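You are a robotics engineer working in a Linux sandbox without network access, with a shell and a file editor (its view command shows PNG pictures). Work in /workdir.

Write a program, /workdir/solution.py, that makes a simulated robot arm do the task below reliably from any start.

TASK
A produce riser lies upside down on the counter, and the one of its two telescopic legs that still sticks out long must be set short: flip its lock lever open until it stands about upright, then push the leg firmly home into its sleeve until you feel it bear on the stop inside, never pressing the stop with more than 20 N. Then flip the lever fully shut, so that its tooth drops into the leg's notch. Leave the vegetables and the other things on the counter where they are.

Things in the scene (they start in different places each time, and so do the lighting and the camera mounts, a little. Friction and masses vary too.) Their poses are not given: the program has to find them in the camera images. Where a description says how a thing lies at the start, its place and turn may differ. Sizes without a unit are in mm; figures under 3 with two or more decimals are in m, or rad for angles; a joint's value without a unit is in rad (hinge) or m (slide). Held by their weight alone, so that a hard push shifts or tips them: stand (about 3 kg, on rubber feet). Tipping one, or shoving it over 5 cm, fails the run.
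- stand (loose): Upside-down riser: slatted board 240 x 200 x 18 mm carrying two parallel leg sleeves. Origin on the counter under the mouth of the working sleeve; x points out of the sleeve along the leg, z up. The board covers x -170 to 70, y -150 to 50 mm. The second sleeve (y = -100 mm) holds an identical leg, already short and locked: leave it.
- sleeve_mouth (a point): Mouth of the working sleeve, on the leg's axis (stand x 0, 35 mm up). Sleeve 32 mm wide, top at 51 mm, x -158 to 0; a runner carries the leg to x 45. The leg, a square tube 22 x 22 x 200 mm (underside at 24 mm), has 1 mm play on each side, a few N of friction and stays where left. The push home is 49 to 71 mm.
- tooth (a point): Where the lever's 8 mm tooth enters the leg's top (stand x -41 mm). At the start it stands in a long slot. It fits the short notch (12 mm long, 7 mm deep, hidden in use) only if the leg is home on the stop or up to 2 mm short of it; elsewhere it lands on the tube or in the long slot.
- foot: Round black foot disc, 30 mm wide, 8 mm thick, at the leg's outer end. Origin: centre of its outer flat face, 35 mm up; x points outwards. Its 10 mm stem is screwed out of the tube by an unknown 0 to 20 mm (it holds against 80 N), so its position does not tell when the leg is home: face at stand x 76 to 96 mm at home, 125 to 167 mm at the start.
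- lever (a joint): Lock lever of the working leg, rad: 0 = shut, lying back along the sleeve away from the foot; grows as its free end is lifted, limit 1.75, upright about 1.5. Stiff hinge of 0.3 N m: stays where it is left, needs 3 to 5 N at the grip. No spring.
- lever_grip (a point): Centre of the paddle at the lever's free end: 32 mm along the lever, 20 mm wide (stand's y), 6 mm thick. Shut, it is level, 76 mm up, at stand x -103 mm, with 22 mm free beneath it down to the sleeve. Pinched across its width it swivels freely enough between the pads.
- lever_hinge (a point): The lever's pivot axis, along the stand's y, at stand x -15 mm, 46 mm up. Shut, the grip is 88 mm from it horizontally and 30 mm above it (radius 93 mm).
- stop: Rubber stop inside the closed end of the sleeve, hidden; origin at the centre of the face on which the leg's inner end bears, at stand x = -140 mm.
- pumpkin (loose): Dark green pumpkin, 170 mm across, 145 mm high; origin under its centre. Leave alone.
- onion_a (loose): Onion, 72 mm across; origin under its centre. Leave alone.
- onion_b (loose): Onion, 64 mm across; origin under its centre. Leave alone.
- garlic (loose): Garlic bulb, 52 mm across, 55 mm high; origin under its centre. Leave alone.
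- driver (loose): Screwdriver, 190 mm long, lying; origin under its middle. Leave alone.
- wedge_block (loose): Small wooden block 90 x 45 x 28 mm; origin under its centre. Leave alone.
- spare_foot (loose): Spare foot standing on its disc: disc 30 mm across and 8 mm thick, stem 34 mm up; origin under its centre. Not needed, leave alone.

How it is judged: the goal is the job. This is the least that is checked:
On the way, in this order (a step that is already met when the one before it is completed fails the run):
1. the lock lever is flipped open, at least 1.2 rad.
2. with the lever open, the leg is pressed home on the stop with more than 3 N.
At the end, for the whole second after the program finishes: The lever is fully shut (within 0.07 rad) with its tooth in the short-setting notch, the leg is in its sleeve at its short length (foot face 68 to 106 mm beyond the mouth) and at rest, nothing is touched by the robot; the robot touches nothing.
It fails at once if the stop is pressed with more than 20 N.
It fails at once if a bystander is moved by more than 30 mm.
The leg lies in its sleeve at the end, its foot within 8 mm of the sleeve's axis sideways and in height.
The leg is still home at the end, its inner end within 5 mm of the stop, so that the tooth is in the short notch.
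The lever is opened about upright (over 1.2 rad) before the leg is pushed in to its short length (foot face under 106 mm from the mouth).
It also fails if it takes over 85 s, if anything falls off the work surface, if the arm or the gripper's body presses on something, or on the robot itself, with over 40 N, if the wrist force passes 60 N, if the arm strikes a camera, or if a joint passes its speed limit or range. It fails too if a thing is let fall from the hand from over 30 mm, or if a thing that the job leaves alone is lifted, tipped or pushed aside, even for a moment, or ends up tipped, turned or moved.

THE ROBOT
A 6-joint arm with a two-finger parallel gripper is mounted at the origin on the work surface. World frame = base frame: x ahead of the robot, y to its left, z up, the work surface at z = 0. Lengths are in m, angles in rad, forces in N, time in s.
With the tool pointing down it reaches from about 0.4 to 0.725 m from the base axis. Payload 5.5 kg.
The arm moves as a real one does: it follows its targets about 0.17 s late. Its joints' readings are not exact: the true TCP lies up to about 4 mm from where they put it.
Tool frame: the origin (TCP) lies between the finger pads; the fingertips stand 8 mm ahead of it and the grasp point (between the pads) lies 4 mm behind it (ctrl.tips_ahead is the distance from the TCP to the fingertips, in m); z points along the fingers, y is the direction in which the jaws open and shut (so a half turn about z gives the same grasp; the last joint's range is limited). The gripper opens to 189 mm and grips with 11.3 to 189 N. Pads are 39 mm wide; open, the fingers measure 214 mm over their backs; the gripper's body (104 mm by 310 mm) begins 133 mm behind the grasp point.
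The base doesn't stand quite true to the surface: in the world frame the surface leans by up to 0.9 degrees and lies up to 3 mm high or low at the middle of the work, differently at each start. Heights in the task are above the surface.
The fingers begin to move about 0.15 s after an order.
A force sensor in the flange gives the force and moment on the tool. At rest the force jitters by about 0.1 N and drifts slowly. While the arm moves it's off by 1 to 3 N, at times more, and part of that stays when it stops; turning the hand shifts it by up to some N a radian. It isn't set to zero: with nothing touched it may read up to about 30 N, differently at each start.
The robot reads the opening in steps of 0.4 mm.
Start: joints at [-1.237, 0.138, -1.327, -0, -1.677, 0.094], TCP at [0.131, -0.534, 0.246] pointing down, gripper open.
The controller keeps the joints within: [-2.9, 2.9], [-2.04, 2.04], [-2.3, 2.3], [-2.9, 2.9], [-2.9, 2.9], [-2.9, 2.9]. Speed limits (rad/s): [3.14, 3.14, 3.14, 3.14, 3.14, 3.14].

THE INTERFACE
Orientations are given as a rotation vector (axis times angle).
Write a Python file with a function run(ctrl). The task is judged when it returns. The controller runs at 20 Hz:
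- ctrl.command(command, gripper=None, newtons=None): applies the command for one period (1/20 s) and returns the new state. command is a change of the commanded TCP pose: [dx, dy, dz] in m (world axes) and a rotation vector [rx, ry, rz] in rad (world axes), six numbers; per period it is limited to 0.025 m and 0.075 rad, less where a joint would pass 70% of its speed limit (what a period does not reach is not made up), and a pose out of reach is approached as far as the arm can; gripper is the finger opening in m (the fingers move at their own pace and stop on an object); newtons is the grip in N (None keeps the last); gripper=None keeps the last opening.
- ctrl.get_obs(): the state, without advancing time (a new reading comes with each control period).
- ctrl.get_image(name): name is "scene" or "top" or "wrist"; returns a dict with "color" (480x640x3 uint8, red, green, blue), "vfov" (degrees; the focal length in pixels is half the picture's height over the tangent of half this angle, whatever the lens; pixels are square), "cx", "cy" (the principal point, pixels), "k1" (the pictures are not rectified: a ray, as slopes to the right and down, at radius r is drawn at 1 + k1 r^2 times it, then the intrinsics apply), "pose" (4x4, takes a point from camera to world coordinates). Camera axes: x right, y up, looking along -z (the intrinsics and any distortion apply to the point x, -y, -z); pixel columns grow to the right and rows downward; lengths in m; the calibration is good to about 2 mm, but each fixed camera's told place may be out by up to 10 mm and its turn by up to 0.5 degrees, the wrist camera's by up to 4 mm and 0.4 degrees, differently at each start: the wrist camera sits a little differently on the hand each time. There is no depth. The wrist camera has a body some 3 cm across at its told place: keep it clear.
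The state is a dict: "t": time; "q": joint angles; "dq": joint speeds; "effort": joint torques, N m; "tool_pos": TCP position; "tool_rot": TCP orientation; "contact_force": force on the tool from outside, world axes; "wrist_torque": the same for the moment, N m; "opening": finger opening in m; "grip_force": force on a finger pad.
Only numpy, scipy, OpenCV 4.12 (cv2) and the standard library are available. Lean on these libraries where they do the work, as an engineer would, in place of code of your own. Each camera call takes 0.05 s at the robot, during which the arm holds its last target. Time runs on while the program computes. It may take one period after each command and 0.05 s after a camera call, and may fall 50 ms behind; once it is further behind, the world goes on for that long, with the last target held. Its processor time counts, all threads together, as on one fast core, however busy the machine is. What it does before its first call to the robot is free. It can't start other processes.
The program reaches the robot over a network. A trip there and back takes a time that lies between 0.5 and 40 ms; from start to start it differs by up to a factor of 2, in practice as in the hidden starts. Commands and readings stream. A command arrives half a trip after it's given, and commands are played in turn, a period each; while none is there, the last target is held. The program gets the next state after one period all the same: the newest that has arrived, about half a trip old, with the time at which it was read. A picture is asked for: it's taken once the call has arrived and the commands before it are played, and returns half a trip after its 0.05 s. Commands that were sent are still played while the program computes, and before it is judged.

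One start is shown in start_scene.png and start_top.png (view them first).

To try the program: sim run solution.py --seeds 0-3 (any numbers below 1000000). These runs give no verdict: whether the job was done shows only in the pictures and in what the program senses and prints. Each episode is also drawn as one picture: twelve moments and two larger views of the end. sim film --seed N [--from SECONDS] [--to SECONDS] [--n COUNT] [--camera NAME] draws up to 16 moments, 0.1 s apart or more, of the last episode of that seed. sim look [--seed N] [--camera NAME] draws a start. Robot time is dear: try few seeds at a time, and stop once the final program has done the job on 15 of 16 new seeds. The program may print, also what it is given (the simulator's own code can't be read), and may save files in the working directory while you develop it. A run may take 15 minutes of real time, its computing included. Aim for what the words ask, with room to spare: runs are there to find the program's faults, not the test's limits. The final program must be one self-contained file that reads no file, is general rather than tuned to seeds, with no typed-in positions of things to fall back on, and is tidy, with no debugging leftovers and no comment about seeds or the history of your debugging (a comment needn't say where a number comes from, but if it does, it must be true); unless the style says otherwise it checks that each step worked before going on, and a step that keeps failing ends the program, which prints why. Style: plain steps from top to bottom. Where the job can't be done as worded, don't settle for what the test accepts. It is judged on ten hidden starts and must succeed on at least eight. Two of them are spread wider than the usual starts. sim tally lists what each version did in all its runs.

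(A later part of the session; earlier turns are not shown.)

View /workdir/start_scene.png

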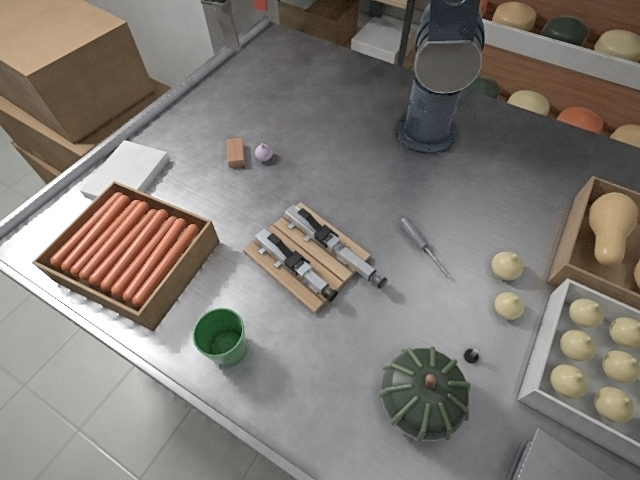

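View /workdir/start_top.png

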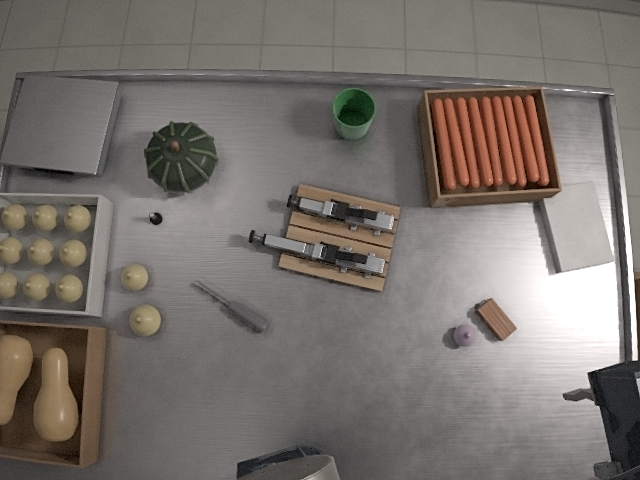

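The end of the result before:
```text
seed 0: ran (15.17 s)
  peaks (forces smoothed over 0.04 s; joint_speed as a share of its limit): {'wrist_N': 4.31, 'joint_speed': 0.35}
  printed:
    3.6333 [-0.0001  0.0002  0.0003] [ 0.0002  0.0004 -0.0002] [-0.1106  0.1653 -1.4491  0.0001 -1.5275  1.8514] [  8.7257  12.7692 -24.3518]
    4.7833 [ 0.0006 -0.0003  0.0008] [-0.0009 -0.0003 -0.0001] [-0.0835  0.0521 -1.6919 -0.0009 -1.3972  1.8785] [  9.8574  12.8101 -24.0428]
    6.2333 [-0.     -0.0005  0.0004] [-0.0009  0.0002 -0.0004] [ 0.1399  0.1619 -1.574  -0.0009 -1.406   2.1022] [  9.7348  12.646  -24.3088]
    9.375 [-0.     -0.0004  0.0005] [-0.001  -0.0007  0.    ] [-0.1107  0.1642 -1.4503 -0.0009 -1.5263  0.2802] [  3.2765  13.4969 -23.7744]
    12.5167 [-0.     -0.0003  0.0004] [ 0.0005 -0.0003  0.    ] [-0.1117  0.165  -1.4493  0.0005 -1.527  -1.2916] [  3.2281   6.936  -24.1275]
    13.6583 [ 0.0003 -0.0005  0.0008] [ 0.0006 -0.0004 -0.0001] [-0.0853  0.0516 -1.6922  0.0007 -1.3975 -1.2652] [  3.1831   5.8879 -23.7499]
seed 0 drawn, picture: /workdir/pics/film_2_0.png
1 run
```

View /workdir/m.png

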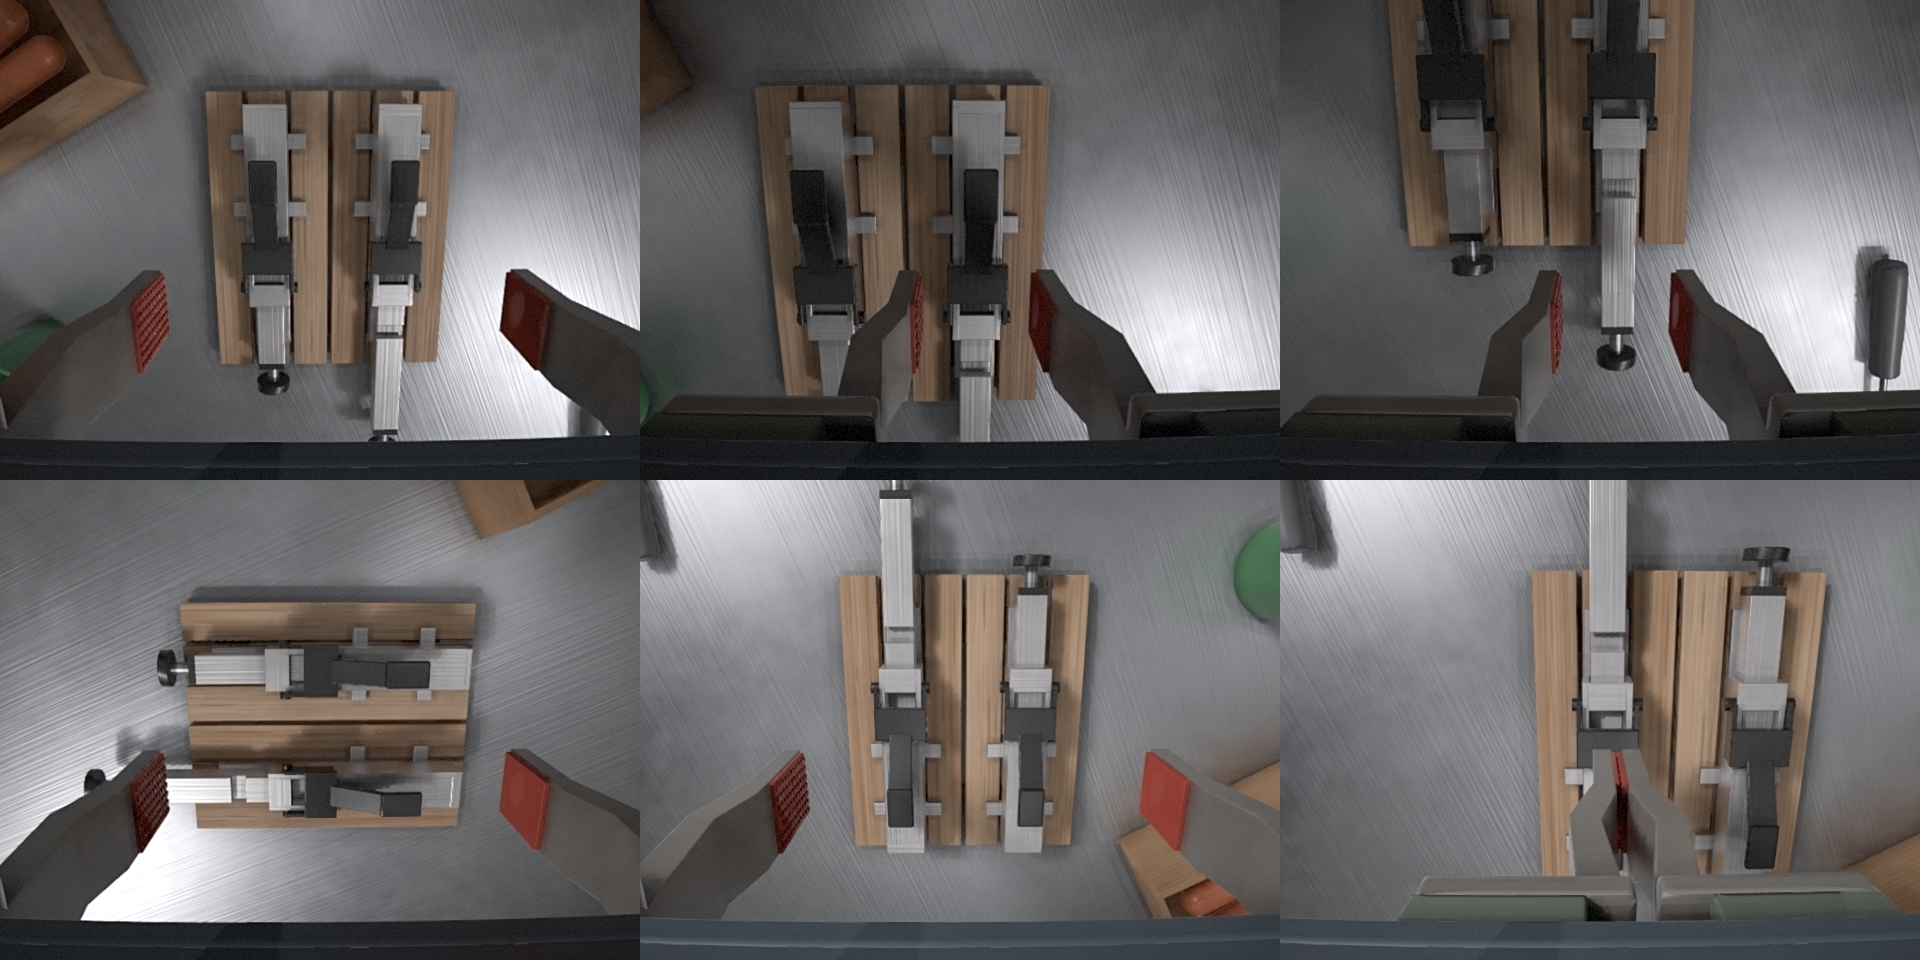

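```bash
cd /workdir; python3 -c "
import cv2,numpy as np
a=cv2.resize(cv2.imread('d/w3.png')[100:370,60:500],None,fx=3,fy=3,interpolation=2)
b=cv2.resize(cv2.imread('d/w2.png')[0:400,100:540],None,fx=3,fy=3,interpolation=2)
cv2.imwrite('m.png',np.vstack([a,b]))"
```

View /workdir/m.png

View /workdir/pics/film_2_0.png

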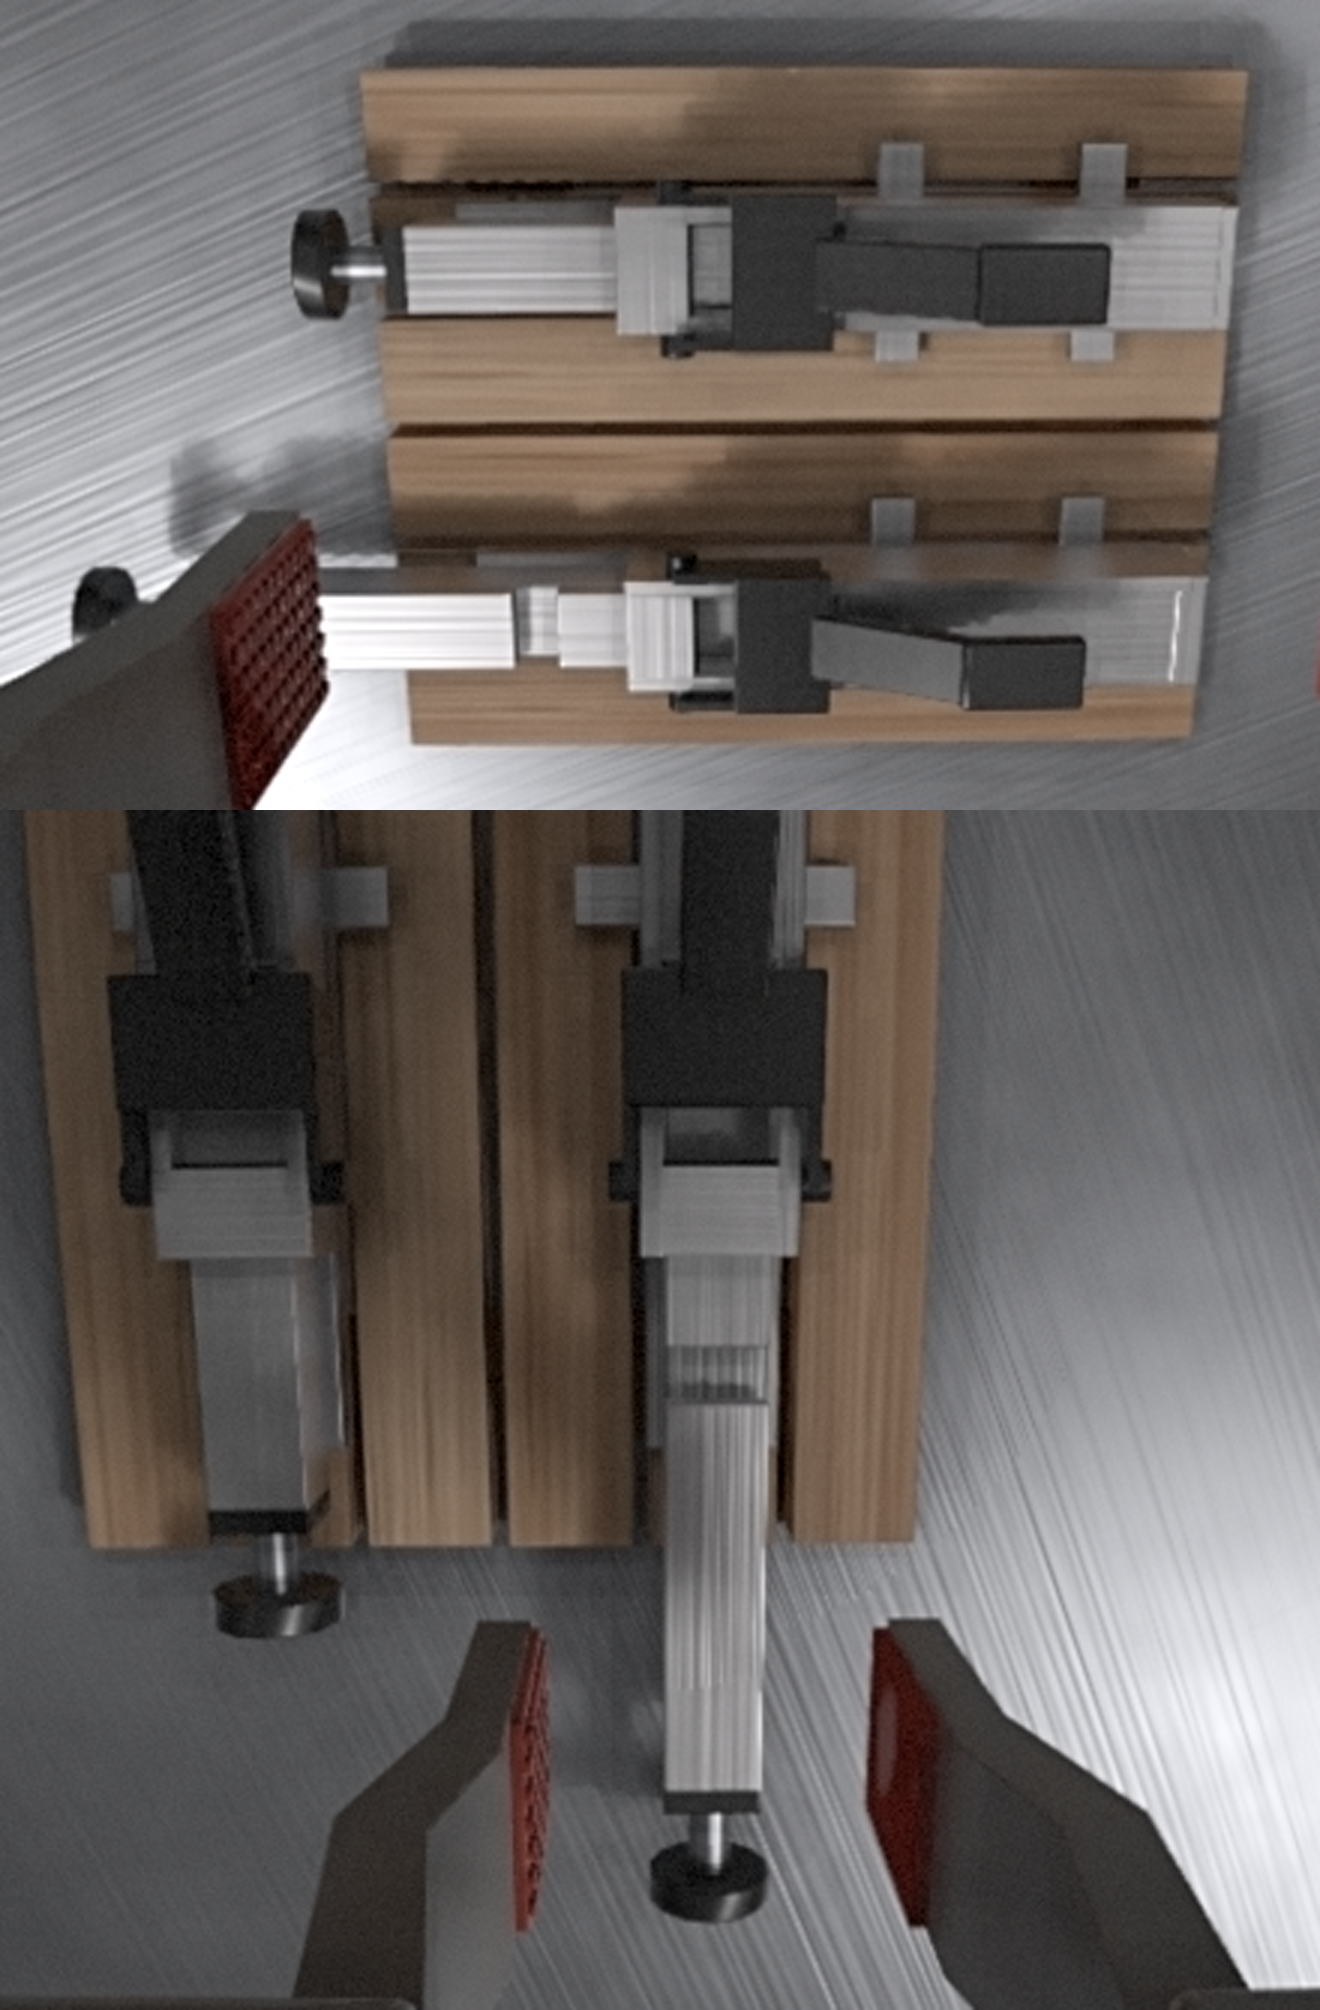

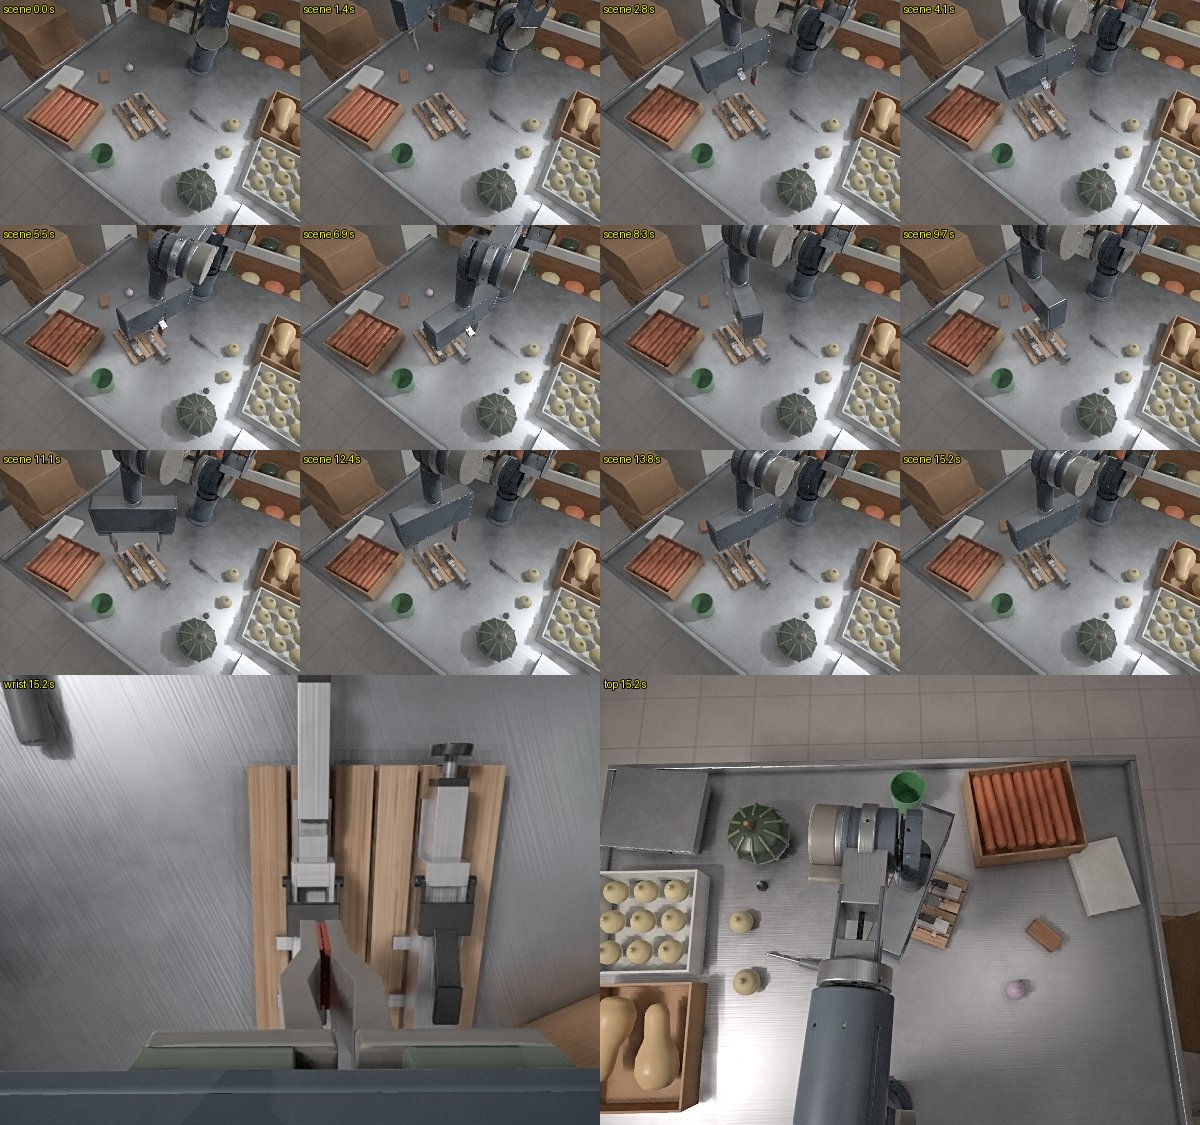

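```bash
cd /workdir; cat > vis.py <<'E'
import cv2
import numpy as np
from scipy.ndimage import gaussian_filter1d, map_coordinates
from scipy.optimize import least_squares
from scipy.spatial.transform import Rotation

cv2.setNumThreads(1)

# Geometry in the stand's frame (m).
BOARD_CENTRE = np.array([-0.050, -0.050, 0.018])
BOARD_HALF = np.array([0.120, 0.100])
SLEEVE_YS = (0.0, -0.100)
GRIP_SHUT = np.array([-0.103, 0.0, 0.076])
TUBE_TOP = 0.046


class StepFailed(Exception):
    pass


def frame(position, rotvec):
    matrix = np.eye(4)
    matrix[:3, :3] = Rotation.from_rotvec(rotvec).as_matrix()
    matrix[:3, 3] = position
    return matrix


def transform(matrix, points):
    return np.asarray(points) @ matrix[:3, :3].T + matrix[:3, 3]


def project(image, points, mount=np.eye(4)):
    """Pixels (column, row) of world points; mount corrects the camera's told pose."""
    local = transform(np.linalg.inv(image["pose"] @ mount), points)
    ray = local[..., :2] * [1, -1] / -local[..., 2:]
    ray = ray * (1 + image["k1"] * (ray ** 2).sum(-1, keepdims=True))
    focal = image["color"].shape[0] / 2 / np.tan(np.radians(image["vfov"] / 2))
    return ray * focal + [image["cx"], image["cy"]]


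def sample(channel, pixels):
    return map_coordinates(channel, [pixels[..., 1], pixels[..., 0]], order=1)


def match_board(image, centre, reach, headings, cell):
    """Best match of the board's pattern of bare wood: (centre, heading modulo pi, score)."""
    steps = np.arange(-reach, reach, cell)
    x, y = np.meshgrid(centre[0] + steps, centre[1] + steps, indexing="ij")
    ground = np.stack([x, y, np.full_like(x, BOARD_CENTRE[2])], -1)
    rgb = cv2.GaussianBlur(image["color"].astype(np.float32), (0, 0), 1.0)
    warmth = (rgb[..., 0] - rgb[..., 2]) / (rgb.sum(-1) + 30)
    wood = np.clip((sample(warmth, project(image, ground)) - 0.03) / 0.06, 0, 1)

    half = int(0.18 / cell)
    dx, dy = np.mgrid[-half:half + 1, -half:half + 1] * cell
    best = (None, None, -np.inf)
    for heading in headings:
        along = np.abs(dx * np.cos(heading) + dy * np.sin(heading))
        across = np.abs(dy * np.cos(heading) - dx * np.sin(heading))
        outside = np.maximum(along - BOARD_HALF[0], across - BOARD_HALF[1])
        sleeves = (np.abs(across - 0.05) < 0.018) & (outside < 0)
        bare = (outside < 0) & ~sleeves
        rim = (outside >= 0) & (outside < 0.02)
        pattern = bare / bare.sum() - 0.7 * rim / rim.sum() - 0.3 * sleeves / sleeves.sum()
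        scores = cv2.matchTemplate(wood, pattern.astype(np.float32), cv2.TM_CCORR)
        _, score, _, (column, row) = cv2.minMaxLoc(scores)
        if score > best[2]:
            best = (ground[row + half, column + half], heading, score)
    return best


def board_outline():
    """Points on the board's top edges, about its centre, with their outward normals."""
    points, normals = [], []
    for side in (-1, 1):
        for x in np.linspace(-0.11, 0.11, 30):
            points.append([x, side * BOARD_HALF[1], 0])
            normals.append([0, side, 0])
        for y in np.r_[-0.094:-0.076:6j, -0.018:-0.007:4j, 0.007:0.018:4j, 0.076:0.094:6j]:
            points.append([side * BOARD_HALF[0], y, 0])
            normals.append([side, 0, 0])
    return np.array(points), np.array(normals, float)


def fit_board(images, centre, heading):
    """Fit the board's pose and the wrist camera's mounting error to the board's edges."""
    points, normals = board_outline()
    guess = frame(centre, [0, 0, heading])
    spread = np.array([0.02, 0.02, 0.005, 0.01, 0.01, 0.1] + [0.0025] * 3 + [0.004] * 3)
    warmths = [im["color"][..., 0].astype(float) - im["color"][..., 2] for im in images]

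    def poses(p):
        return guess @ frame(p[:3], p[3:6]), frame(p[6:9], p[9:])

    def misses(p, edges):
        board, mount = poses(p)
        return np.concatenate([
            ((project(im, transform(board, points), mount) - found) * direction).sum(-1)
            for im, (found, direction) in zip(images, edges)])

    p = np.zeros(12)
    for reach in (0.014, 0.005, 0.003):
        board, mount = poses(p)
        offsets = np.arange(-reach, reach, 0.0001)
        lines = transform(board, points[:, None] + offsets[:, None] * normals[:, None])
        edges = []
        for im, warmth in zip(images, warmths):
            pixels = project(im, lines, mount)
            slope = gaussian_filter1d(sample(warmth, pixels), 7, order=1, mode="nearest")
            direction = pixels[:, -1] - pixels[:, 0]
            edges.append((pixels[np.arange(len(points)), slope.argmin(1)],
                          direction / np.linalg.norm(direction, axis=1, keepdims=True)))
        p = least_squares(lambda p: np.r_[misses(p, edges), 0.5 * p / spread], p,
                          loss="soft_l1", f_scale=0.5, x_scale=spread).x
    global DBG; DBG=(p,misses(p,edges))
    return *poses(p), np.mean(np.abs(misses(p, edges)) < 1.5)
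E
cat > off1.py <<'E'
from vis import *
import vis,pickle,time
np.set_printoptions(precision=4,suppress=True,linewidth=200)
D=pickle.load(open('d/probe0.pkl','rb'));V=pickle.load(open('d/probe1.pkl','rb'))
t=time.time();c,h,s=match_board(D['top'],(.55,0),.52,np.radians(np.arange(0,180,3)),.004);print(c,np.degrees(h),s,time.time()-t)
for i in (0,4):
  t=time.time();c2,h2,s=match_board(V[i],c,.22,h+np.radians(np.arange(-6,7,1)),.002);print(c2,np.degrees(h2),s,time.time()-t)
for idx in ([0,4],[0,3,4]):
  t=time.time();B,M,q=fit_board([V[i] for i in idx],c2,h2);print(time.time()-t,B,q,vis.DBG[0]);
  for m in vis.DBG[1].reshape(len(idx),-1): print([np.round(np.median(a),2) for a in np.split(m,[30,50,80])],m.std())
S=B@frame(-BOARD_CENTRE,[0,0,0])
out=[]
for i in (0,1,2,3,4,5):
  im=cv2.resize(V[i]['color'][...,::-1],None,fx=2,fy=2,interpolation=2)
  for y in (0,-.1):
   for (x0,x1,w,z) in [(-.119,-.087,.01,.079),(-.158,0,.016,.051),(0,.06,.011,.046)]:
    P=np.array([[x0,y-w,z],[x0,y+w,z],[x1,y+w,z],[x1,y-w,z]])
    cv2.polylines(im,[((project(V[i],transform(S,P),M)*2+.5)*16).astype('i4')],True,(0,255,0),1,cv2.LINE_AA,4)
  out.append(im[:850,280:1000])
cv2.imwrite('m.png',np.vstack([np.hstack(out[:3]),np.hstack(out[3:])]))
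E
python3 off1.py
```

View /workdir/m.png

```text
[ 0.554 -0.116  0.018] 69.0 0.7604937553405762 0.07425713539123535
[ 0.548 -0.112  0.018] 68.0 0.8201552629470825 0.032011985778808594
[ 0.548 -0.116  0.018] 68.0 0.8435103297233582 0.032172203063964844
0.045790672302246094 [[ 0.3794 -0.9252 -0.0072  0.548 ]
 [ 0.9252  0.3794 -0.0077 -0.1137]
 [ 0.0098 -0.0037  0.9999  0.0187]
 [ 0.      0.      0.      1.    ]] 1.0 [ 0.0022  0.0008  0.0007 -0.0037 -0.0098 -0.0052 -0.0027  0.0025  0.0003 -0.0001 -0.006  -0.0014]
[np.float64(0.01), np.float64(0.02), np.float64(0.02), np.float64(-0.06)] 0.17544467285535886
[np.float64(-0.11), np.float64(0.0), np.float64(0.0), np.float64(-0.06)] 0.16109548347370078
0.05223441123962402 [[ 0.3797 -0.9251 -0.0064  0.548 ]
 [ 0.9251  0.3797 -0.0074 -0.1137]
 [ 0.0092 -0.0031  1.      0.0187]
 [ 0.      0.      0.      1.    ]] 0.9966666666666667 [ 0.0022  0.0008  0.0007 -0.0031 -0.0092 -0.0055 -0.0019  0.0023  0.0004  0.0005 -0.0042 -0.0013]
[np.float64(0.0), np.float64(0.01), np.float64(0.12), np.float64(-0.18)] 0.19457018594535225
[np.float64(-0.0), np.float64(0.0), np.float64(0.0), np.float64(0.14)] 0.2878517212482286
[np.float64(-0.06), np.float64(0.0), np.float64(-0.1), np.float64(-0.11)] 0.17157601383018697
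```

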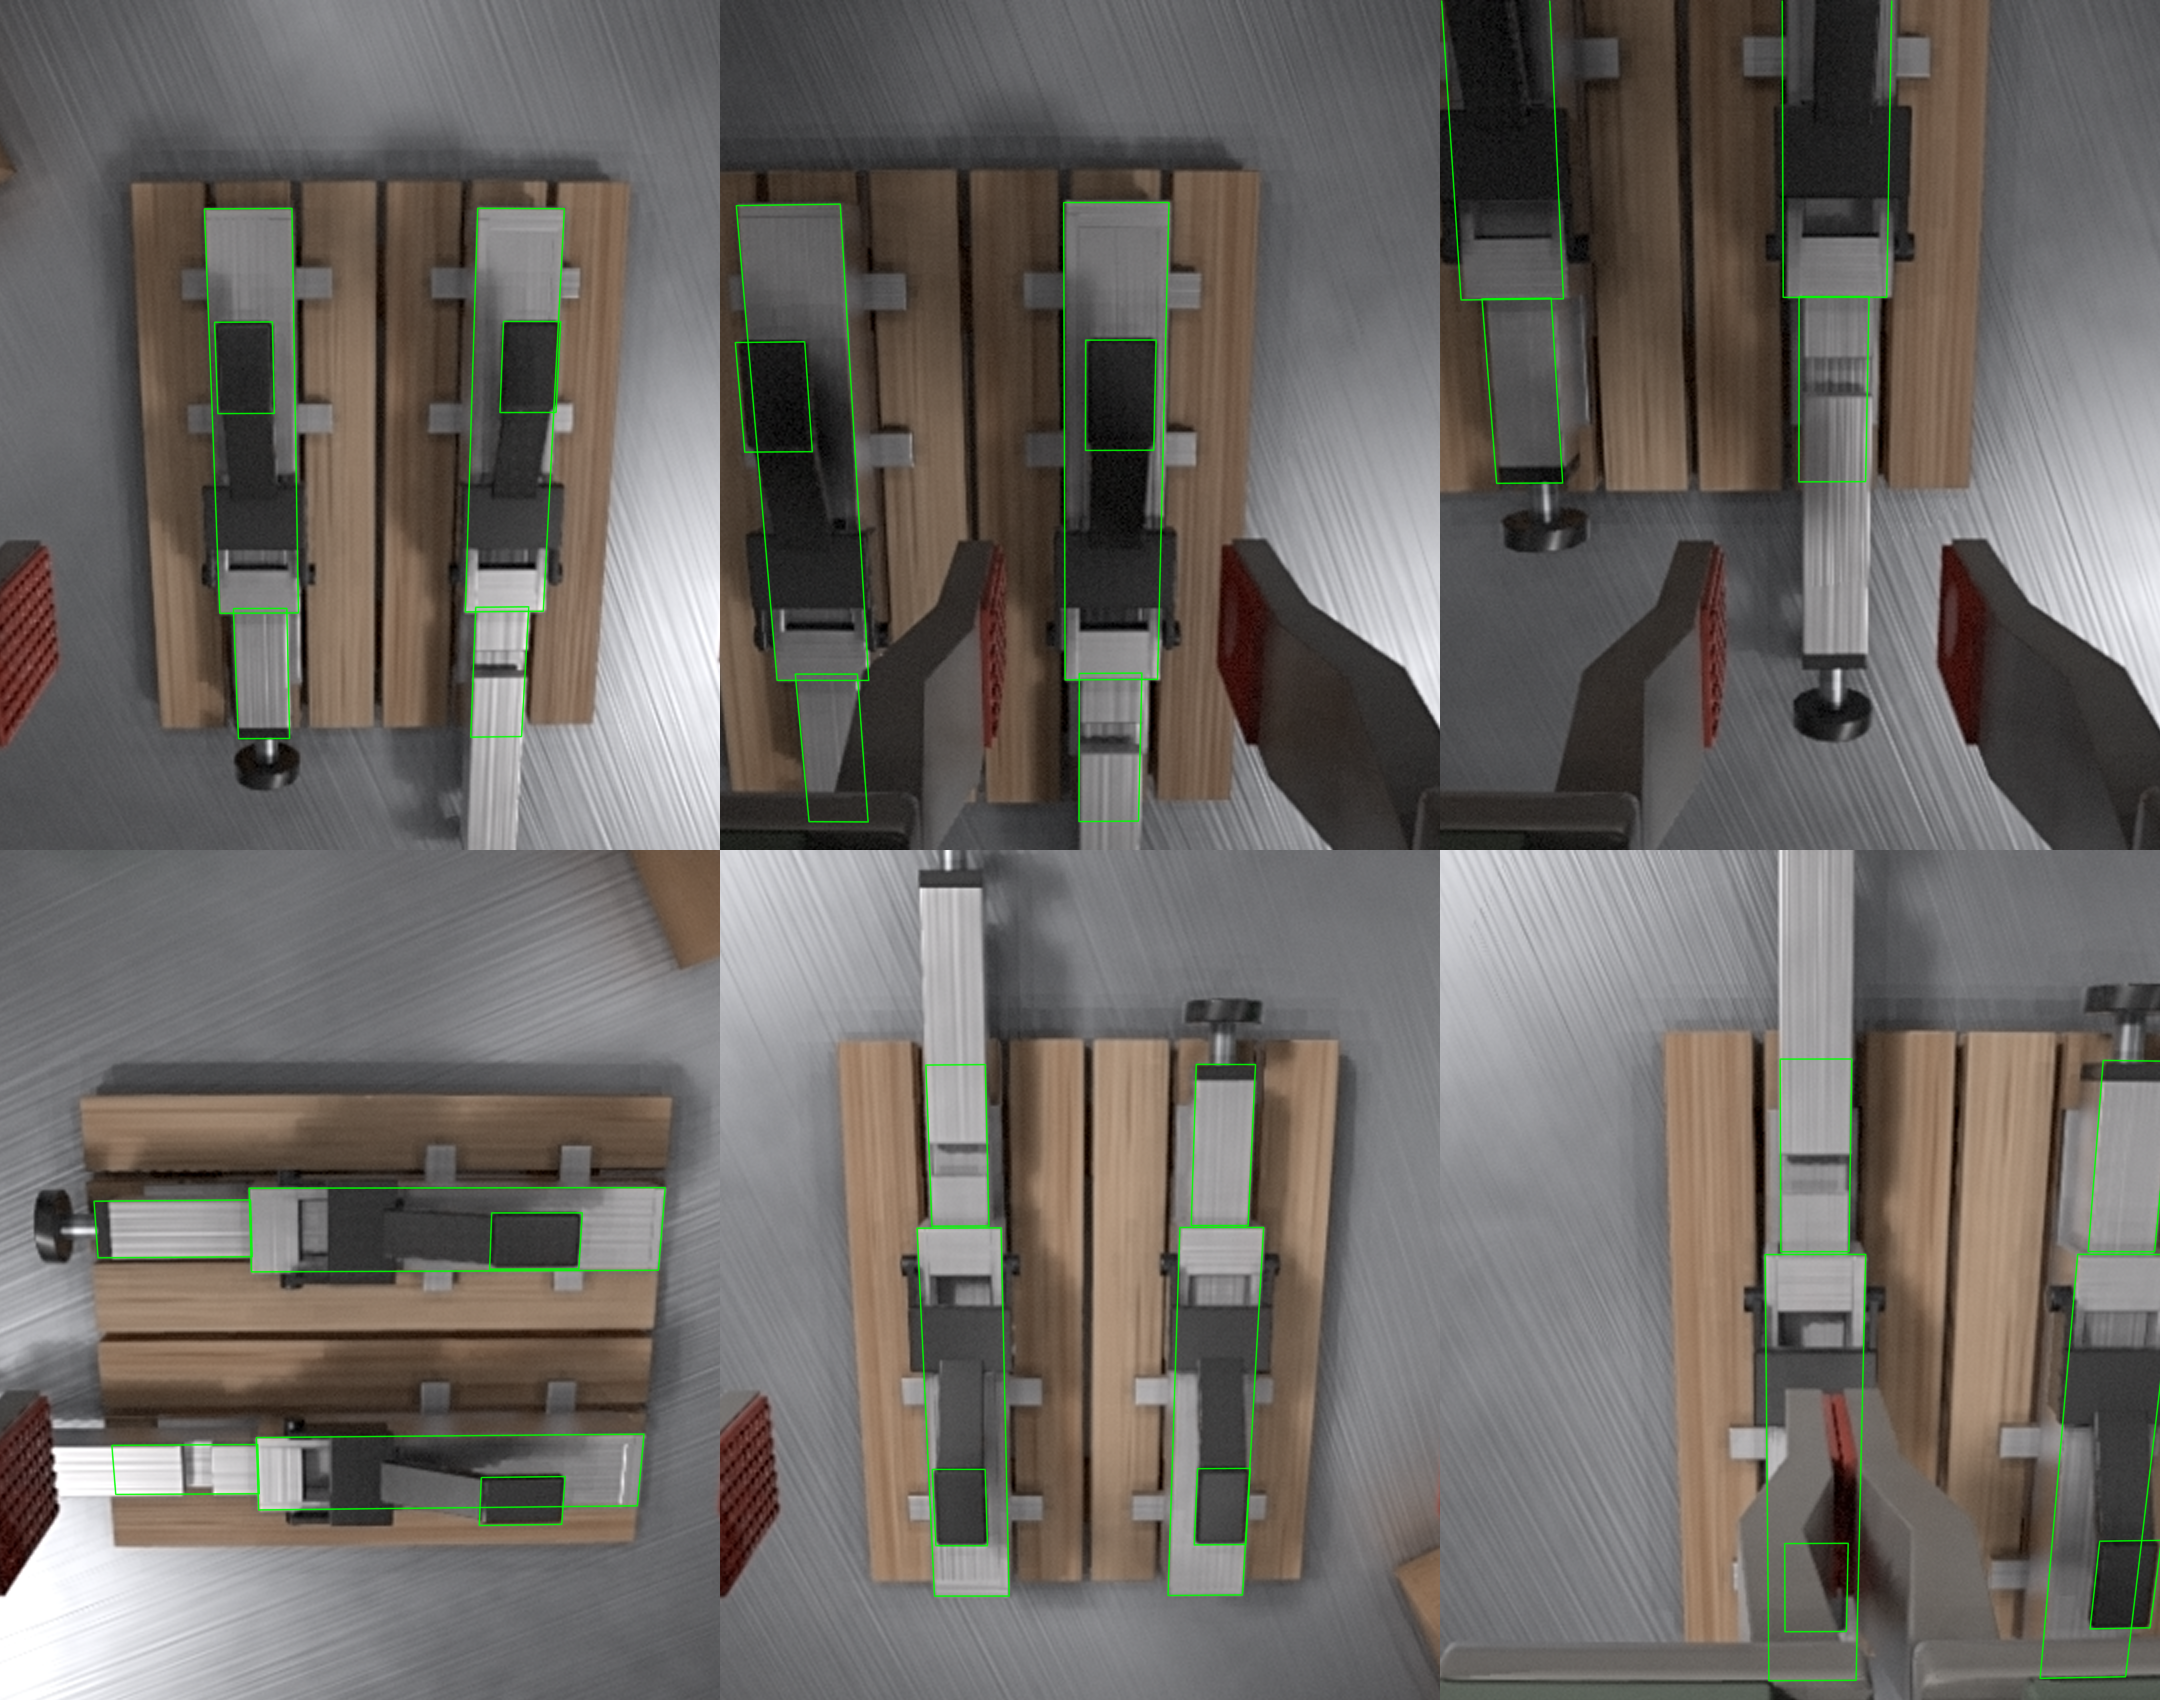

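```bash
cd /workdir; cat > solution.py <<'E'
"""Set the riser's long leg short: open its lock lever, push the leg home, shut the lever."""
import cv2
import numpy as np
from scipy.ndimage import gaussian_filter1d, map_coordinates
from scipy.optimize import least_squares
from scipy.spatial.transform import Rotation

PERIOD = 0.05
X, Y, Z = np.eye(3)

# The riser, in the stand's frame (m, rad).
BOARD_CENTRE = np.array([-0.050, -0.050, 0.018])
BOARD_HALF = np.array([0.120, 0.100])
SLEEVE_SPACING = 0.100
HINGE = np.array([-0.015, 0.0, 0.046])
GRIP_SHUT = np.array([-0.103, 0.0, 0.076])
PADDLE_TOP = 0.079
PADDLE_WIDTH = 0.020
UPRIGHT = 1.5
TUBE_WIDTH = 0.022
TUBE_TOP = 0.046
TUBE_END_HOME = 0.060
CAP_LENGTH = 0.006          # black cap at the tube's outer end

# The hand (m, N).
GRASP_BEHIND_TCP = 0.004
STRADDLE = 0.040            # opening with which the fingers pass the paddle or the tube
LEVER_PINCH = 12.0
LEG_PINCH = 40.0
STOP_FORCE = 9.0            # wanted on the stop, over and above the leg's friction


class StepFailed(Exception):
    """A step did not work; the message says why."""


def require(condition, why):
    if not condition:
        raise StepFailed(why)


# ---------------------------------------------------------------- geometry

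def frame(position, rotvec=(0, 0, 0)):
    matrix = np.eye(4)
    matrix[:3, :3] = Rotation.from_rotvec(rotvec).as_matrix()
    matrix[:3, 3] = position
    return matrix


def transform(matrix, points):
    return np.asarray(points) @ matrix[:3, :3].T + matrix[:3, 3]


def wrap(angle):
    return (angle + np.pi) % (2 * np.pi) - np.pi


def pointing_down(heading):
    return Rotation.from_euler("xz", [np.pi, heading])


def lever_arm(angle):
    """From the hinge to the paddle's centre at a lever angle."""
    return Rotation.from_rotvec(angle * Y).apply(GRIP_SHUT - HINGE)


def eased(seconds):
    """Fractions of a move, one per period, that start and end gently."""
    s = np.linspace(0, 1, int(seconds / PERIOD) + 3)[1:]
    return s * s * (3 - 2 * s)


# ---------------------------------------------------------------- vision

def project(image, points, mount=np.eye(4)):
    """Pixels (column, row) of world points; mount corrects the camera's told pose."""
    local = transform(np.linalg.inv(image["pose"] @ mount), points)
    ray = local[..., :2] * [1, -1] / -local[..., 2:]
    ray = ray * (1 + image["k1"] * (ray ** 2).sum(-1, keepdims=True))
    focal = image["color"].shape[0] / 2 / np.tan(np.radians(image["vfov"] / 2))
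    return ray * focal + [image["cx"], image["cy"]]


def sample(channel, pixels):
    return map_coordinates(channel, [pixels[..., 1], pixels[..., 0]], order=1)


def match_board(image, centre, reach, headings, cell):
    """Best match of the board's pattern of bare wood: centre, heading modulo pi, score."""
    steps = np.arange(-reach, reach, cell)
    x, y = np.meshgrid(centre[0] + steps, centre[1] + steps, indexing="ij")
    ground = np.stack([x, y, np.full_like(x, BOARD_CENTRE[2])], -1)
    rgb = cv2.GaussianBlur(image["color"].astype(np.float32), (0, 0), 1.0)
    warmth = (rgb[..., 0] - rgb[..., 2]) / (rgb.sum(-1) + 30)
    wood = np.clip((sample(warmth, project(image, ground)) - 0.03) / 0.06, 0, 1)

    half = int(0.18 / cell)
    dx, dy = np.mgrid[-half:half + 1, -half:half + 1] * cell
    best = (None, None, -np.inf)
    for heading in headings:
        along = np.abs(dx * np.cos(heading) + dy * np.sin(heading))
        across = np.abs(dy * np.cos(heading) - dx * np.sin(heading))
        outside = np.maximum(along - BOARD_HALF[0], across - BOARD_HALF[1])
        sleeves = (outside < 0) & (np.abs(across - SLEEVE_SPACING / 2) < 0.018)
        bare = (outside < 0) & ~sleeves
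        rim = (outside >= 0) & (outside < 0.02)
        pattern = bare / bare.sum() - 0.7 * rim / rim.sum() - 0.3 * sleeves / sleeves.sum()
        scores = cv2.matchTemplate(wood, pattern.astype(np.float32), cv2.TM_CCORR)
        _, score, _, (column, row) = cv2.minMaxLoc(scores)
        if score > best[2]:
            best = (ground[row + half, column + half], heading, score)
    return best


def board_outline():
    """Points on the board's top edges that no leg hides, about its centre, and their normals."""
    points, normals = [], []
    for side in (-1, 1):
        for x in np.linspace(-0.11, 0.11, 30):
            points.append([x, side * BOARD_HALF[1], 0])
            normals.append(side * Y)
        for y in np.r_[-0.094:-0.076:6j, -0.018:-0.007:4j, 0.007:0.018:4j, 0.076:0.094:6j]:
            points.append([side * BOARD_HALF[0], y, 0])
            normals.append(side * X)
    return np.array(points), np.array(normals)


def fit_board(images, centre, heading):
    """Fit the board's pose and the wrist camera's mounting error to the board's edges.

    Returns both, and the share of the edge points that agree with the fit.
    """
    points, normals = board_outline()
    guess = frame(centre, heading * Z)
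    spread = np.array([0.02, 0.02, 0.005, 0.01, 0.01, 0.1] + [0.0025] * 3 + [0.004] * 3)
    warmths = [im["color"][..., 0].astype(float) - im["color"][..., 2] for im in images]

    def poses(p):
        return guess @ frame(p[:3], p[3:6]), frame(p[6:9], p[9:])

    def misses(p, edges):
        board, mount = poses(p)
        return np.concatenate([
            ((project(im, transform(board, points), mount) - found) * direction).sum(-1)
            for im, (found, direction) in zip(images, edges)])

    p = np.zeros(12)
    for reach in (0.018, 0.005, 0.003):
        board, mount = poses(p)
        offsets = np.arange(-reach, reach, 0.0001)
        lines = transform(board, points[:, None] + offsets[:, None] * normals[:, None])
        edges = []
        for im, warmth in zip(images, warmths):
            pixels = project(im, lines, mount)
            slope = gaussian_filter1d(sample(warmth, pixels), 7, order=1, mode="nearest")
            direction = pixels[:, -1] - pixels[:, 0]
            edges.append((pixels[np.arange(len(points)), slope.argmin(1)],
                          direction / np.linalg.norm(direction, axis=1, keepdims=True)))
        p = least_squares(lambda p: np.r_[misses(p, edges), 0.5 * p / spread], p,
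                          loss="soft_l1", f_scale=0.5, x_scale=spread).x
    return *poses(p), np.mean(np.abs(misses(p, edges)) < 1.5)


def brightness(image, stand, mount, xs, ys, z):
    """Log brightness on a level grid in the stand's frame, a row for each x."""
    x, y = np.meshgrid(xs, ys, indexing="ij")
    points = transform(stand, np.stack([x, y, np.full_like(x, z)], -1))
    return np.log(sample(image["color"].mean(-1), project(image, points, mount)) + 5)


def paddle_contrast(images, stand, mount):
    """How much darker the two paddles' places are than the sleeves' closed ends."""
    ys = np.add.outer([0, -SLEEVE_SPACING], np.linspace(-0.006, 0.006, 5)).ravel()
    along = np.linspace(-0.008, 0.008, 9)
    return np.mean([
        brightness(im, stand, mount, along - 0.146, ys, 0.051).mean()
        - brightness(im, stand, mount, along + GRIP_SHUT[0], ys, PADDLE_TOP).mean()
        for im in images])


def find_tube_end(image, stand, mount, lowest, highest):
    """Stand x of the tube's outer end, from the first step from bright metal to black."""
    cell = 0.00025
    xs = np.arange(lowest - CAP_LENGTH, highest - CAP_LENGTH, cell)
    profile = brightness(image, stand, mount, xs, np.linspace(-0.006, 0.006, 13), TUBE_TOP)
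    fall = -gaussian_filter1d(profile.mean(1), 3, order=1, mode="nearest") / cell
    require(fall.max() > 120, "the cap at the end of the leg's tube is not to be seen")
    first = np.argmax(fall > 0.6 * fall.max())
    return xs[first + np.argmax(fall[first:first + 10])] + CAP_LENGTH


# ---------------------------------------------------------------- the arm

class Arm:
    """Moves the TCP and reads forces in a chosen frame: first the world's, then the stand's."""

    def __init__(self, ctrl):
        self.ctrl = ctrl
        self.state = ctrl.get_obs()
        self.base = np.eye(4)
        self.target = self.position()
        self.attitude = Rotation.from_rotvec(self.state["tool_rot"])
        self.bias = np.zeros(3)

    def use_frame(self, base):
        self.target = transform(np.linalg.inv(base) @ self.base, self.target)
        self.base = base

    def position(self):
        return transform(np.linalg.inv(self.base), self.state["tool_pos"])

    def force(self):
        return (self.state["contact_force"] - self.bias) @ self.base[:3, :3]

    def step(self, target, turn=(0, 0, 0), **hand):
        shift = self.base[:3, :3] @ (target - self.target)
        self.state = self.ctrl.command(np.r_[shift, turn], **hand)
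        self.target = np.array(target)

    def wait(self, seconds, **hand):
        for _ in range(round(seconds / PERIOD)):
            self.step(self.target, **hand)

    def zero_force(self):
        readings = []
        for _ in range(4):
            self.step(self.target)
            readings.append(self.state["contact_force"])
        self.bias = np.mean(readings, axis=0)

    def move(self, goal, turn=(0, 0, 0), speed=0.2, guard=None, settle=0.35, **hand):
        """Go straight to goal while turning by a world rotation vector; guard is a force limit."""
        start, turn = self.target, np.asarray(turn)
        distance = np.linalg.norm(goal - start)
        seconds = max(1.5 * distance / speed, 3 * np.sqrt(distance / 2), np.linalg.norm(turn) * 1.2)
        done = 0.0
        for s in eased(seconds):
            self.step(start + s * (goal - start), (s - done) * turn, **hand)
            done = s
            require(guard is None or np.linalg.norm(self.force()) < guard,
                    "the hand met something on its way")
        self.attitude = Rotation.from_rotvec(turn) * self.attitude
        if settle:
            self.wait(settle)
            require(np.linalg.norm(self.position() - goal) < 0.006, "the arm did not get there")

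    def pinch(self, width, newtons, name):
        """Close on a thing of a known width, giving way sideways so as not to shove it."""
        self.wait(0.3, gripper=width + 0.012)
        for opening in np.linspace(width + 0.012, width - 0.004, 16):
            self.step(self.target + Y * give(self.force()[1]), gripper=opening, newtons=newtons)
        for _ in range(12):
            self.step(self.target + Y * give(self.force()[1]), gripper=0.0)
        self.require_holding(width, name)

    def require_holding(self, width, name):
        require(abs(self.state["opening"] - width) < 0.004 and self.state["grip_force"] > 4,
                f"the fingers do not hold the {name}")

    def release(self):
        self.wait(0.6, gripper=STRADDLE)
        require(self.state["opening"] > STRADDLE - 0.004, "the fingers did not open")


def give(force):
    """How far to yield in one period to an unwanted force, ignoring the sensor's own error."""
    return np.clip(np.sign(force) * max(abs(force) - 1.5, 0) * 1.5e-5, -2e-4, 2e-4)


# ---------------------------------------------------------------- the steps

def locate_stand(ctrl, arm):
    """Find the stand's frame and the wrist camera's mounting error; square the hand up to it."""
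    centre, heading, score = match_board(ctrl.get_image("top"), (0.55, 0.0), 0.56,
                                         np.radians(np.arange(0, 180, 3)), 0.004)
    require(score > 0.4, "the riser's board is not to be seen from above")

    # Two views half a turn apart, in which the camera's mounting error cancels.
    bearing = np.arctan2(centre[1], centre[0])
    first = bearing - (bearing - heading) % np.pi
    images = []
    for view in np.clip([first, first + np.pi], bearing - 2.6, bearing + 2.6):
        facing = arm.attitude.apply(X)
        turn = wrap(view - bearing) - wrap(np.arctan2(facing[1], facing[0]) - bearing)
        offset = [-0.015 * np.cos(view), -0.015 * np.sin(view), 0.16]
        arm.move(centre + offset, turn * Z, speed=0.35, settle=0.6)
        images.append(ctrl.get_image("wrist"))
    centre, heading, _ = match_board(images[0], centre, 0.23,
                                     heading + np.radians(np.arange(-6, 7)), 0.002)
    board, mount, agreement = fit_board(images, centre, heading)
    require(agreement > 0.7, "the board's edges do not fit its size")

    # The board looks the same from both ends; the black paddles tell them apart.
    choices = [board @ frame((0, 0, 0), half * Z) @ frame(-BOARD_CENTRE) for half in (0, np.pi)]
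    contrasts = [paddle_contrast(images, stand, mount) for stand in choices]
    require(max(contrasts) > max(0.15, min(contrasts) + 0.15), "the levers are not to be seen")
    stand = choices[np.argmax(contrasts)]

    facing = arm.attitude.apply(X) @ stand[:3, 0]
    square = Rotation.from_matrix(stand[:3, :3]) * pointing_down(0 if facing > 0 else np.pi)
    arm.use_frame(stand)
    arm.move(arm.target, (square * arm.attitude.inv()).as_rotvec(), settle=0)
    return mount


def look_at_leg(ctrl, arm, mount, lowest, highest):
    """Measure how far the leg still is from home, given the bounds on that."""
    middle = TUBE_END_HOME + (lowest + highest) / 2
    camera_side = np.sign(arm.attitude.apply(X) @ arm.base[:3, 0])
    arm.move(np.array([middle - 0.06 * camera_side, 0, 0.18]), settle=0.5, gripper=0.08)
    end = find_tube_end(ctrl.get_image("wrist"), arm.base, mount,
                        TUBE_END_HOME + lowest - 0.008, TUBE_END_HOME + highest + 0.008)
    return end - TUBE_END_HOME


def feel_paddle(ctrl, arm):
    """Press the shut fingers lightly on the shut paddle; return the height of its top."""
    above = np.array([GRIP_SHUT[0], 0, PADDLE_TOP + ctrl.tips_ahead + 0.008])
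    arm.move(above + 0.02 * Z, gripper=0.008)
    arm.zero_force()
    arm.move(above, speed=0.04, guard=12)
    arm.zero_force()
    while arm.force()[2] < 4:
        require(arm.target[2] > above[2] - 0.018, "the paddle is not where it was seen")
        arm.step(arm.target - 0.004 * PERIOD * Z)
    height = arm.position()[2] - ctrl.tips_ahead
    arm.move(arm.target + 0.008 * Z, settle=0)
    return height


def swing_lever(arm, start, end):
    """Carry the pinched paddle along its arc, yielding to any force across the arc."""
    centre = arm.target - lever_arm(start)
    for s in eased(5.5):
        spoke = lever_arm(start + s * (end - start))
        radial = spoke / np.linalg.norm(spoke)
        force = arm.force()
        centre = centre + radial * give(force @ radial) + Y * give(force[1])
        arm.step(centre + spoke)
        require(np.linalg.norm(force) < 18, "the lever resists")
    arm.wait(0.3)
    arm.require_holding(PADDLE_WIDTH, "paddle")


def open_lever(arm):
    """Flip the lever upright; return where the TCP let go of it."""
    arm.release()
    arm.zero_force()
    arm.move(GRIP_SHUT - GRASP_BEHIND_TCP * Z, speed=0.04, guard=10)
    arm.zero_force()
    arm.pinch(PADDLE_WIDTH, LEVER_PINCH, "paddle")
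    swing_lever(arm, 0, UPRIGHT)
    held_at = arm.target
    arm.release()
    arm.move(held_at + 0.045 * Z, speed=0.1, settle=0)
    return held_at


def push_leg_home(arm, travel):
    """Take the tube near its end and slide it in until the stop pushes back."""
    hold = np.array([TUBE_END_HOME + travel - 0.016, 0, TUBE_TOP - 0.007])
    arm.move(np.array([hold[0], 0, arm.target[2]]), settle=0)
    arm.move(hold + 0.03 * Z)
    arm.zero_force()
    arm.move(hold, speed=0.04, guard=10)
    arm.zero_force()
    arm.pinch(TUBE_WIDTH, LEG_PINCH, "leg")

    def slide(speed):
        force = arm.force()
        arm.step(arm.target + [-speed * PERIOD, give(force[1]), give(force[2])])
        return arm.force()[0]

    def to_go():
        return arm.target[0] - (hold[0] - travel)

    while to_go() > 0.009:
        require(slide(0.012) < 16, "the leg jams in its sleeve")
    drag = []
    while to_go() > 0.004:
        drag.append(slide(0.003))
        require(drag[-1] < 16, "the leg jams in its sleeve")
    friction = np.median(drag[-15:])
    while slide(0.0015) < friction + STOP_FORCE:
        require(to_go() > -0.006, "the stop was not felt")
    arm.wait(0.5)
    arm.require_holding(TUBE_WIDTH, "leg")
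    arm.release()
    arm.move(arm.target + 0.03 * Z, speed=0.08, settle=0)
    arm.move(np.array([arm.target[0], 0, 0.18]), settle=0)


def shut_lever(arm, held_at):
    """Take the upright paddle where it was left and lay it back down."""
    arm.move(held_at + 0.045 * Z, gripper=STRADDLE)
    arm.zero_force()
    arm.move(held_at, speed=0.06, guard=10)
    arm.zero_force()
    arm.pinch(PADDLE_WIDTH, LEVER_PINCH, "paddle")
    swing_lever(arm, UPRIGHT, 0.02)
    arm.release()
    arm.move(arm.target + 0.04 * Z, speed=0.1, settle=0)


def run(ctrl):
    cv2.setNumThreads(1)
    arm = Arm(ctrl)
    try:
        mount = locate_stand(ctrl, arm)
        travel = look_at_leg(ctrl, arm, mount, 0.049, 0.071)
        print("travel", travel)
        height = feel_paddle(ctrl, arm)
        print("height", height)
        arm.use_frame(arm.base @ frame((height - PADDLE_TOP) * Z))
        held_at = open_lever(arm)
        push_leg_home(arm, travel)
        print("left", look_at_leg(ctrl, arm, mount, 0, 0))
        shut_lever(arm, held_at)
        print("height", feel_paddle(ctrl, arm))
        arm.move(arm.target + 0.08 * Z)
    except StepFailed as failure:
        print(f"Stopped: {failure}.")
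E
cat > wrap.txt <<'E'

_run=run
def run(ctrl):
    import pickle,sys,os
    L=[];I=[]
    class C:
        tips_ahead=ctrl.tips_ahead
        def get_obs(s): return ctrl.get_obs()
        def get_image(s,n):
            im=ctrl.get_image(n);I.append(im);return im
        def command(s,c,**k):
            o=ctrl.command(c,**k);a=sys._getframe(1).f_locals['self']
            f=sys._getframe(1);names=[]
            while f: names.append(f.f_code.co_name);f=f.f_back
            L.append((o,a.base,a.target.copy(),a.bias.copy(),names[:5]));return o
    try: _run(C())
    finally:
        key='%d'%(I[0]['cx']*1000);print('log',key)
        pickle.dump((L,I),open(f'd/log_{key}.pkl','wb'))
E
cat > plot.py <<'E'
import pickle,sys,numpy as np,cv2
def load(k):
    L,I=pickle.load(open(f'd/log_{k}.pkl','rb'))
    t=np.array([l[0]['t'] for l in L])
    F=np.array([(l[0]['contact_force']-l[3])@l[1][:3,:3] for l in L])
    P=np.array([(l[0]['tool_pos']-l[1][:3,3])@l[1][:3,:3] for l in L]);T=np.array([l[2] for l in L])
    return L,I,t,F,P,T
if __name__=='__main__':
  out=[]
  for k in sys.argv[1:]:
    L,I,t,F,P,T=load(k);im=np.full((400,1900,3),255,'u1');x=(t-8)*32
    for v in range(-20,21,5): cv2.line(im,(0,200-v*9),(1900,200-v*9),(200,)*3 if v else (0,0,0));cv2.putText(im,str(v),(0,200-v*9),0,.4,(0,0,0))
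    for s in range(10,70,5): cv2.putText(im,str(s),((s-8)*32,395),0,.4,(0,0,0))
    for i,c in enumerate([(0,0,255),(0,160,0),(255,0,0)]): cv2.polylines(im,[np.c_[x,200-F[:,i]*9].astype('i4')],False,c,1,cv2.LINE_AA)
    last=None;j=0
    for i,l in enumerate(L):
        n=[a for a in l[4] if a in('pinch','swing_lever','slide','feel_paddle','release')]
        n=n[0] if n else ''
        if n!=last: cv2.line(im,(int(x[i]),0),(int(x[i]),400),(220,220,220));cv2.putText(im,n,(int(x[i]),12+12*(j%2)),0,.4,(0,0,0));j+=bool(n)
        last=n
    cv2.putText(im,k,(30,380),0,.6,(0,0,0));out.append(im)
  cv2.imwrite('m.png',np.vstack(out))
E
cat solution.py wrap.txt > dev.py; sim run dev.py --seeds 0
```

```text
seed 0: ran (50.98 s, 0.08 s of it while the program computed)
  peaks (forces smoothed over 0.04 s; joint_speed as a share of its limit): {'wrist_N': 29.76, 'joint_speed': 0.39}
  printed:
    travel 0.06775000000000003
    height 0.08195912537012726
    left 0.0015000000000000083
    Stopped: the lever resists.
    log 323373
seed 0 drawn, picture: /workdir/pics/film_3_0.png
1 run
```

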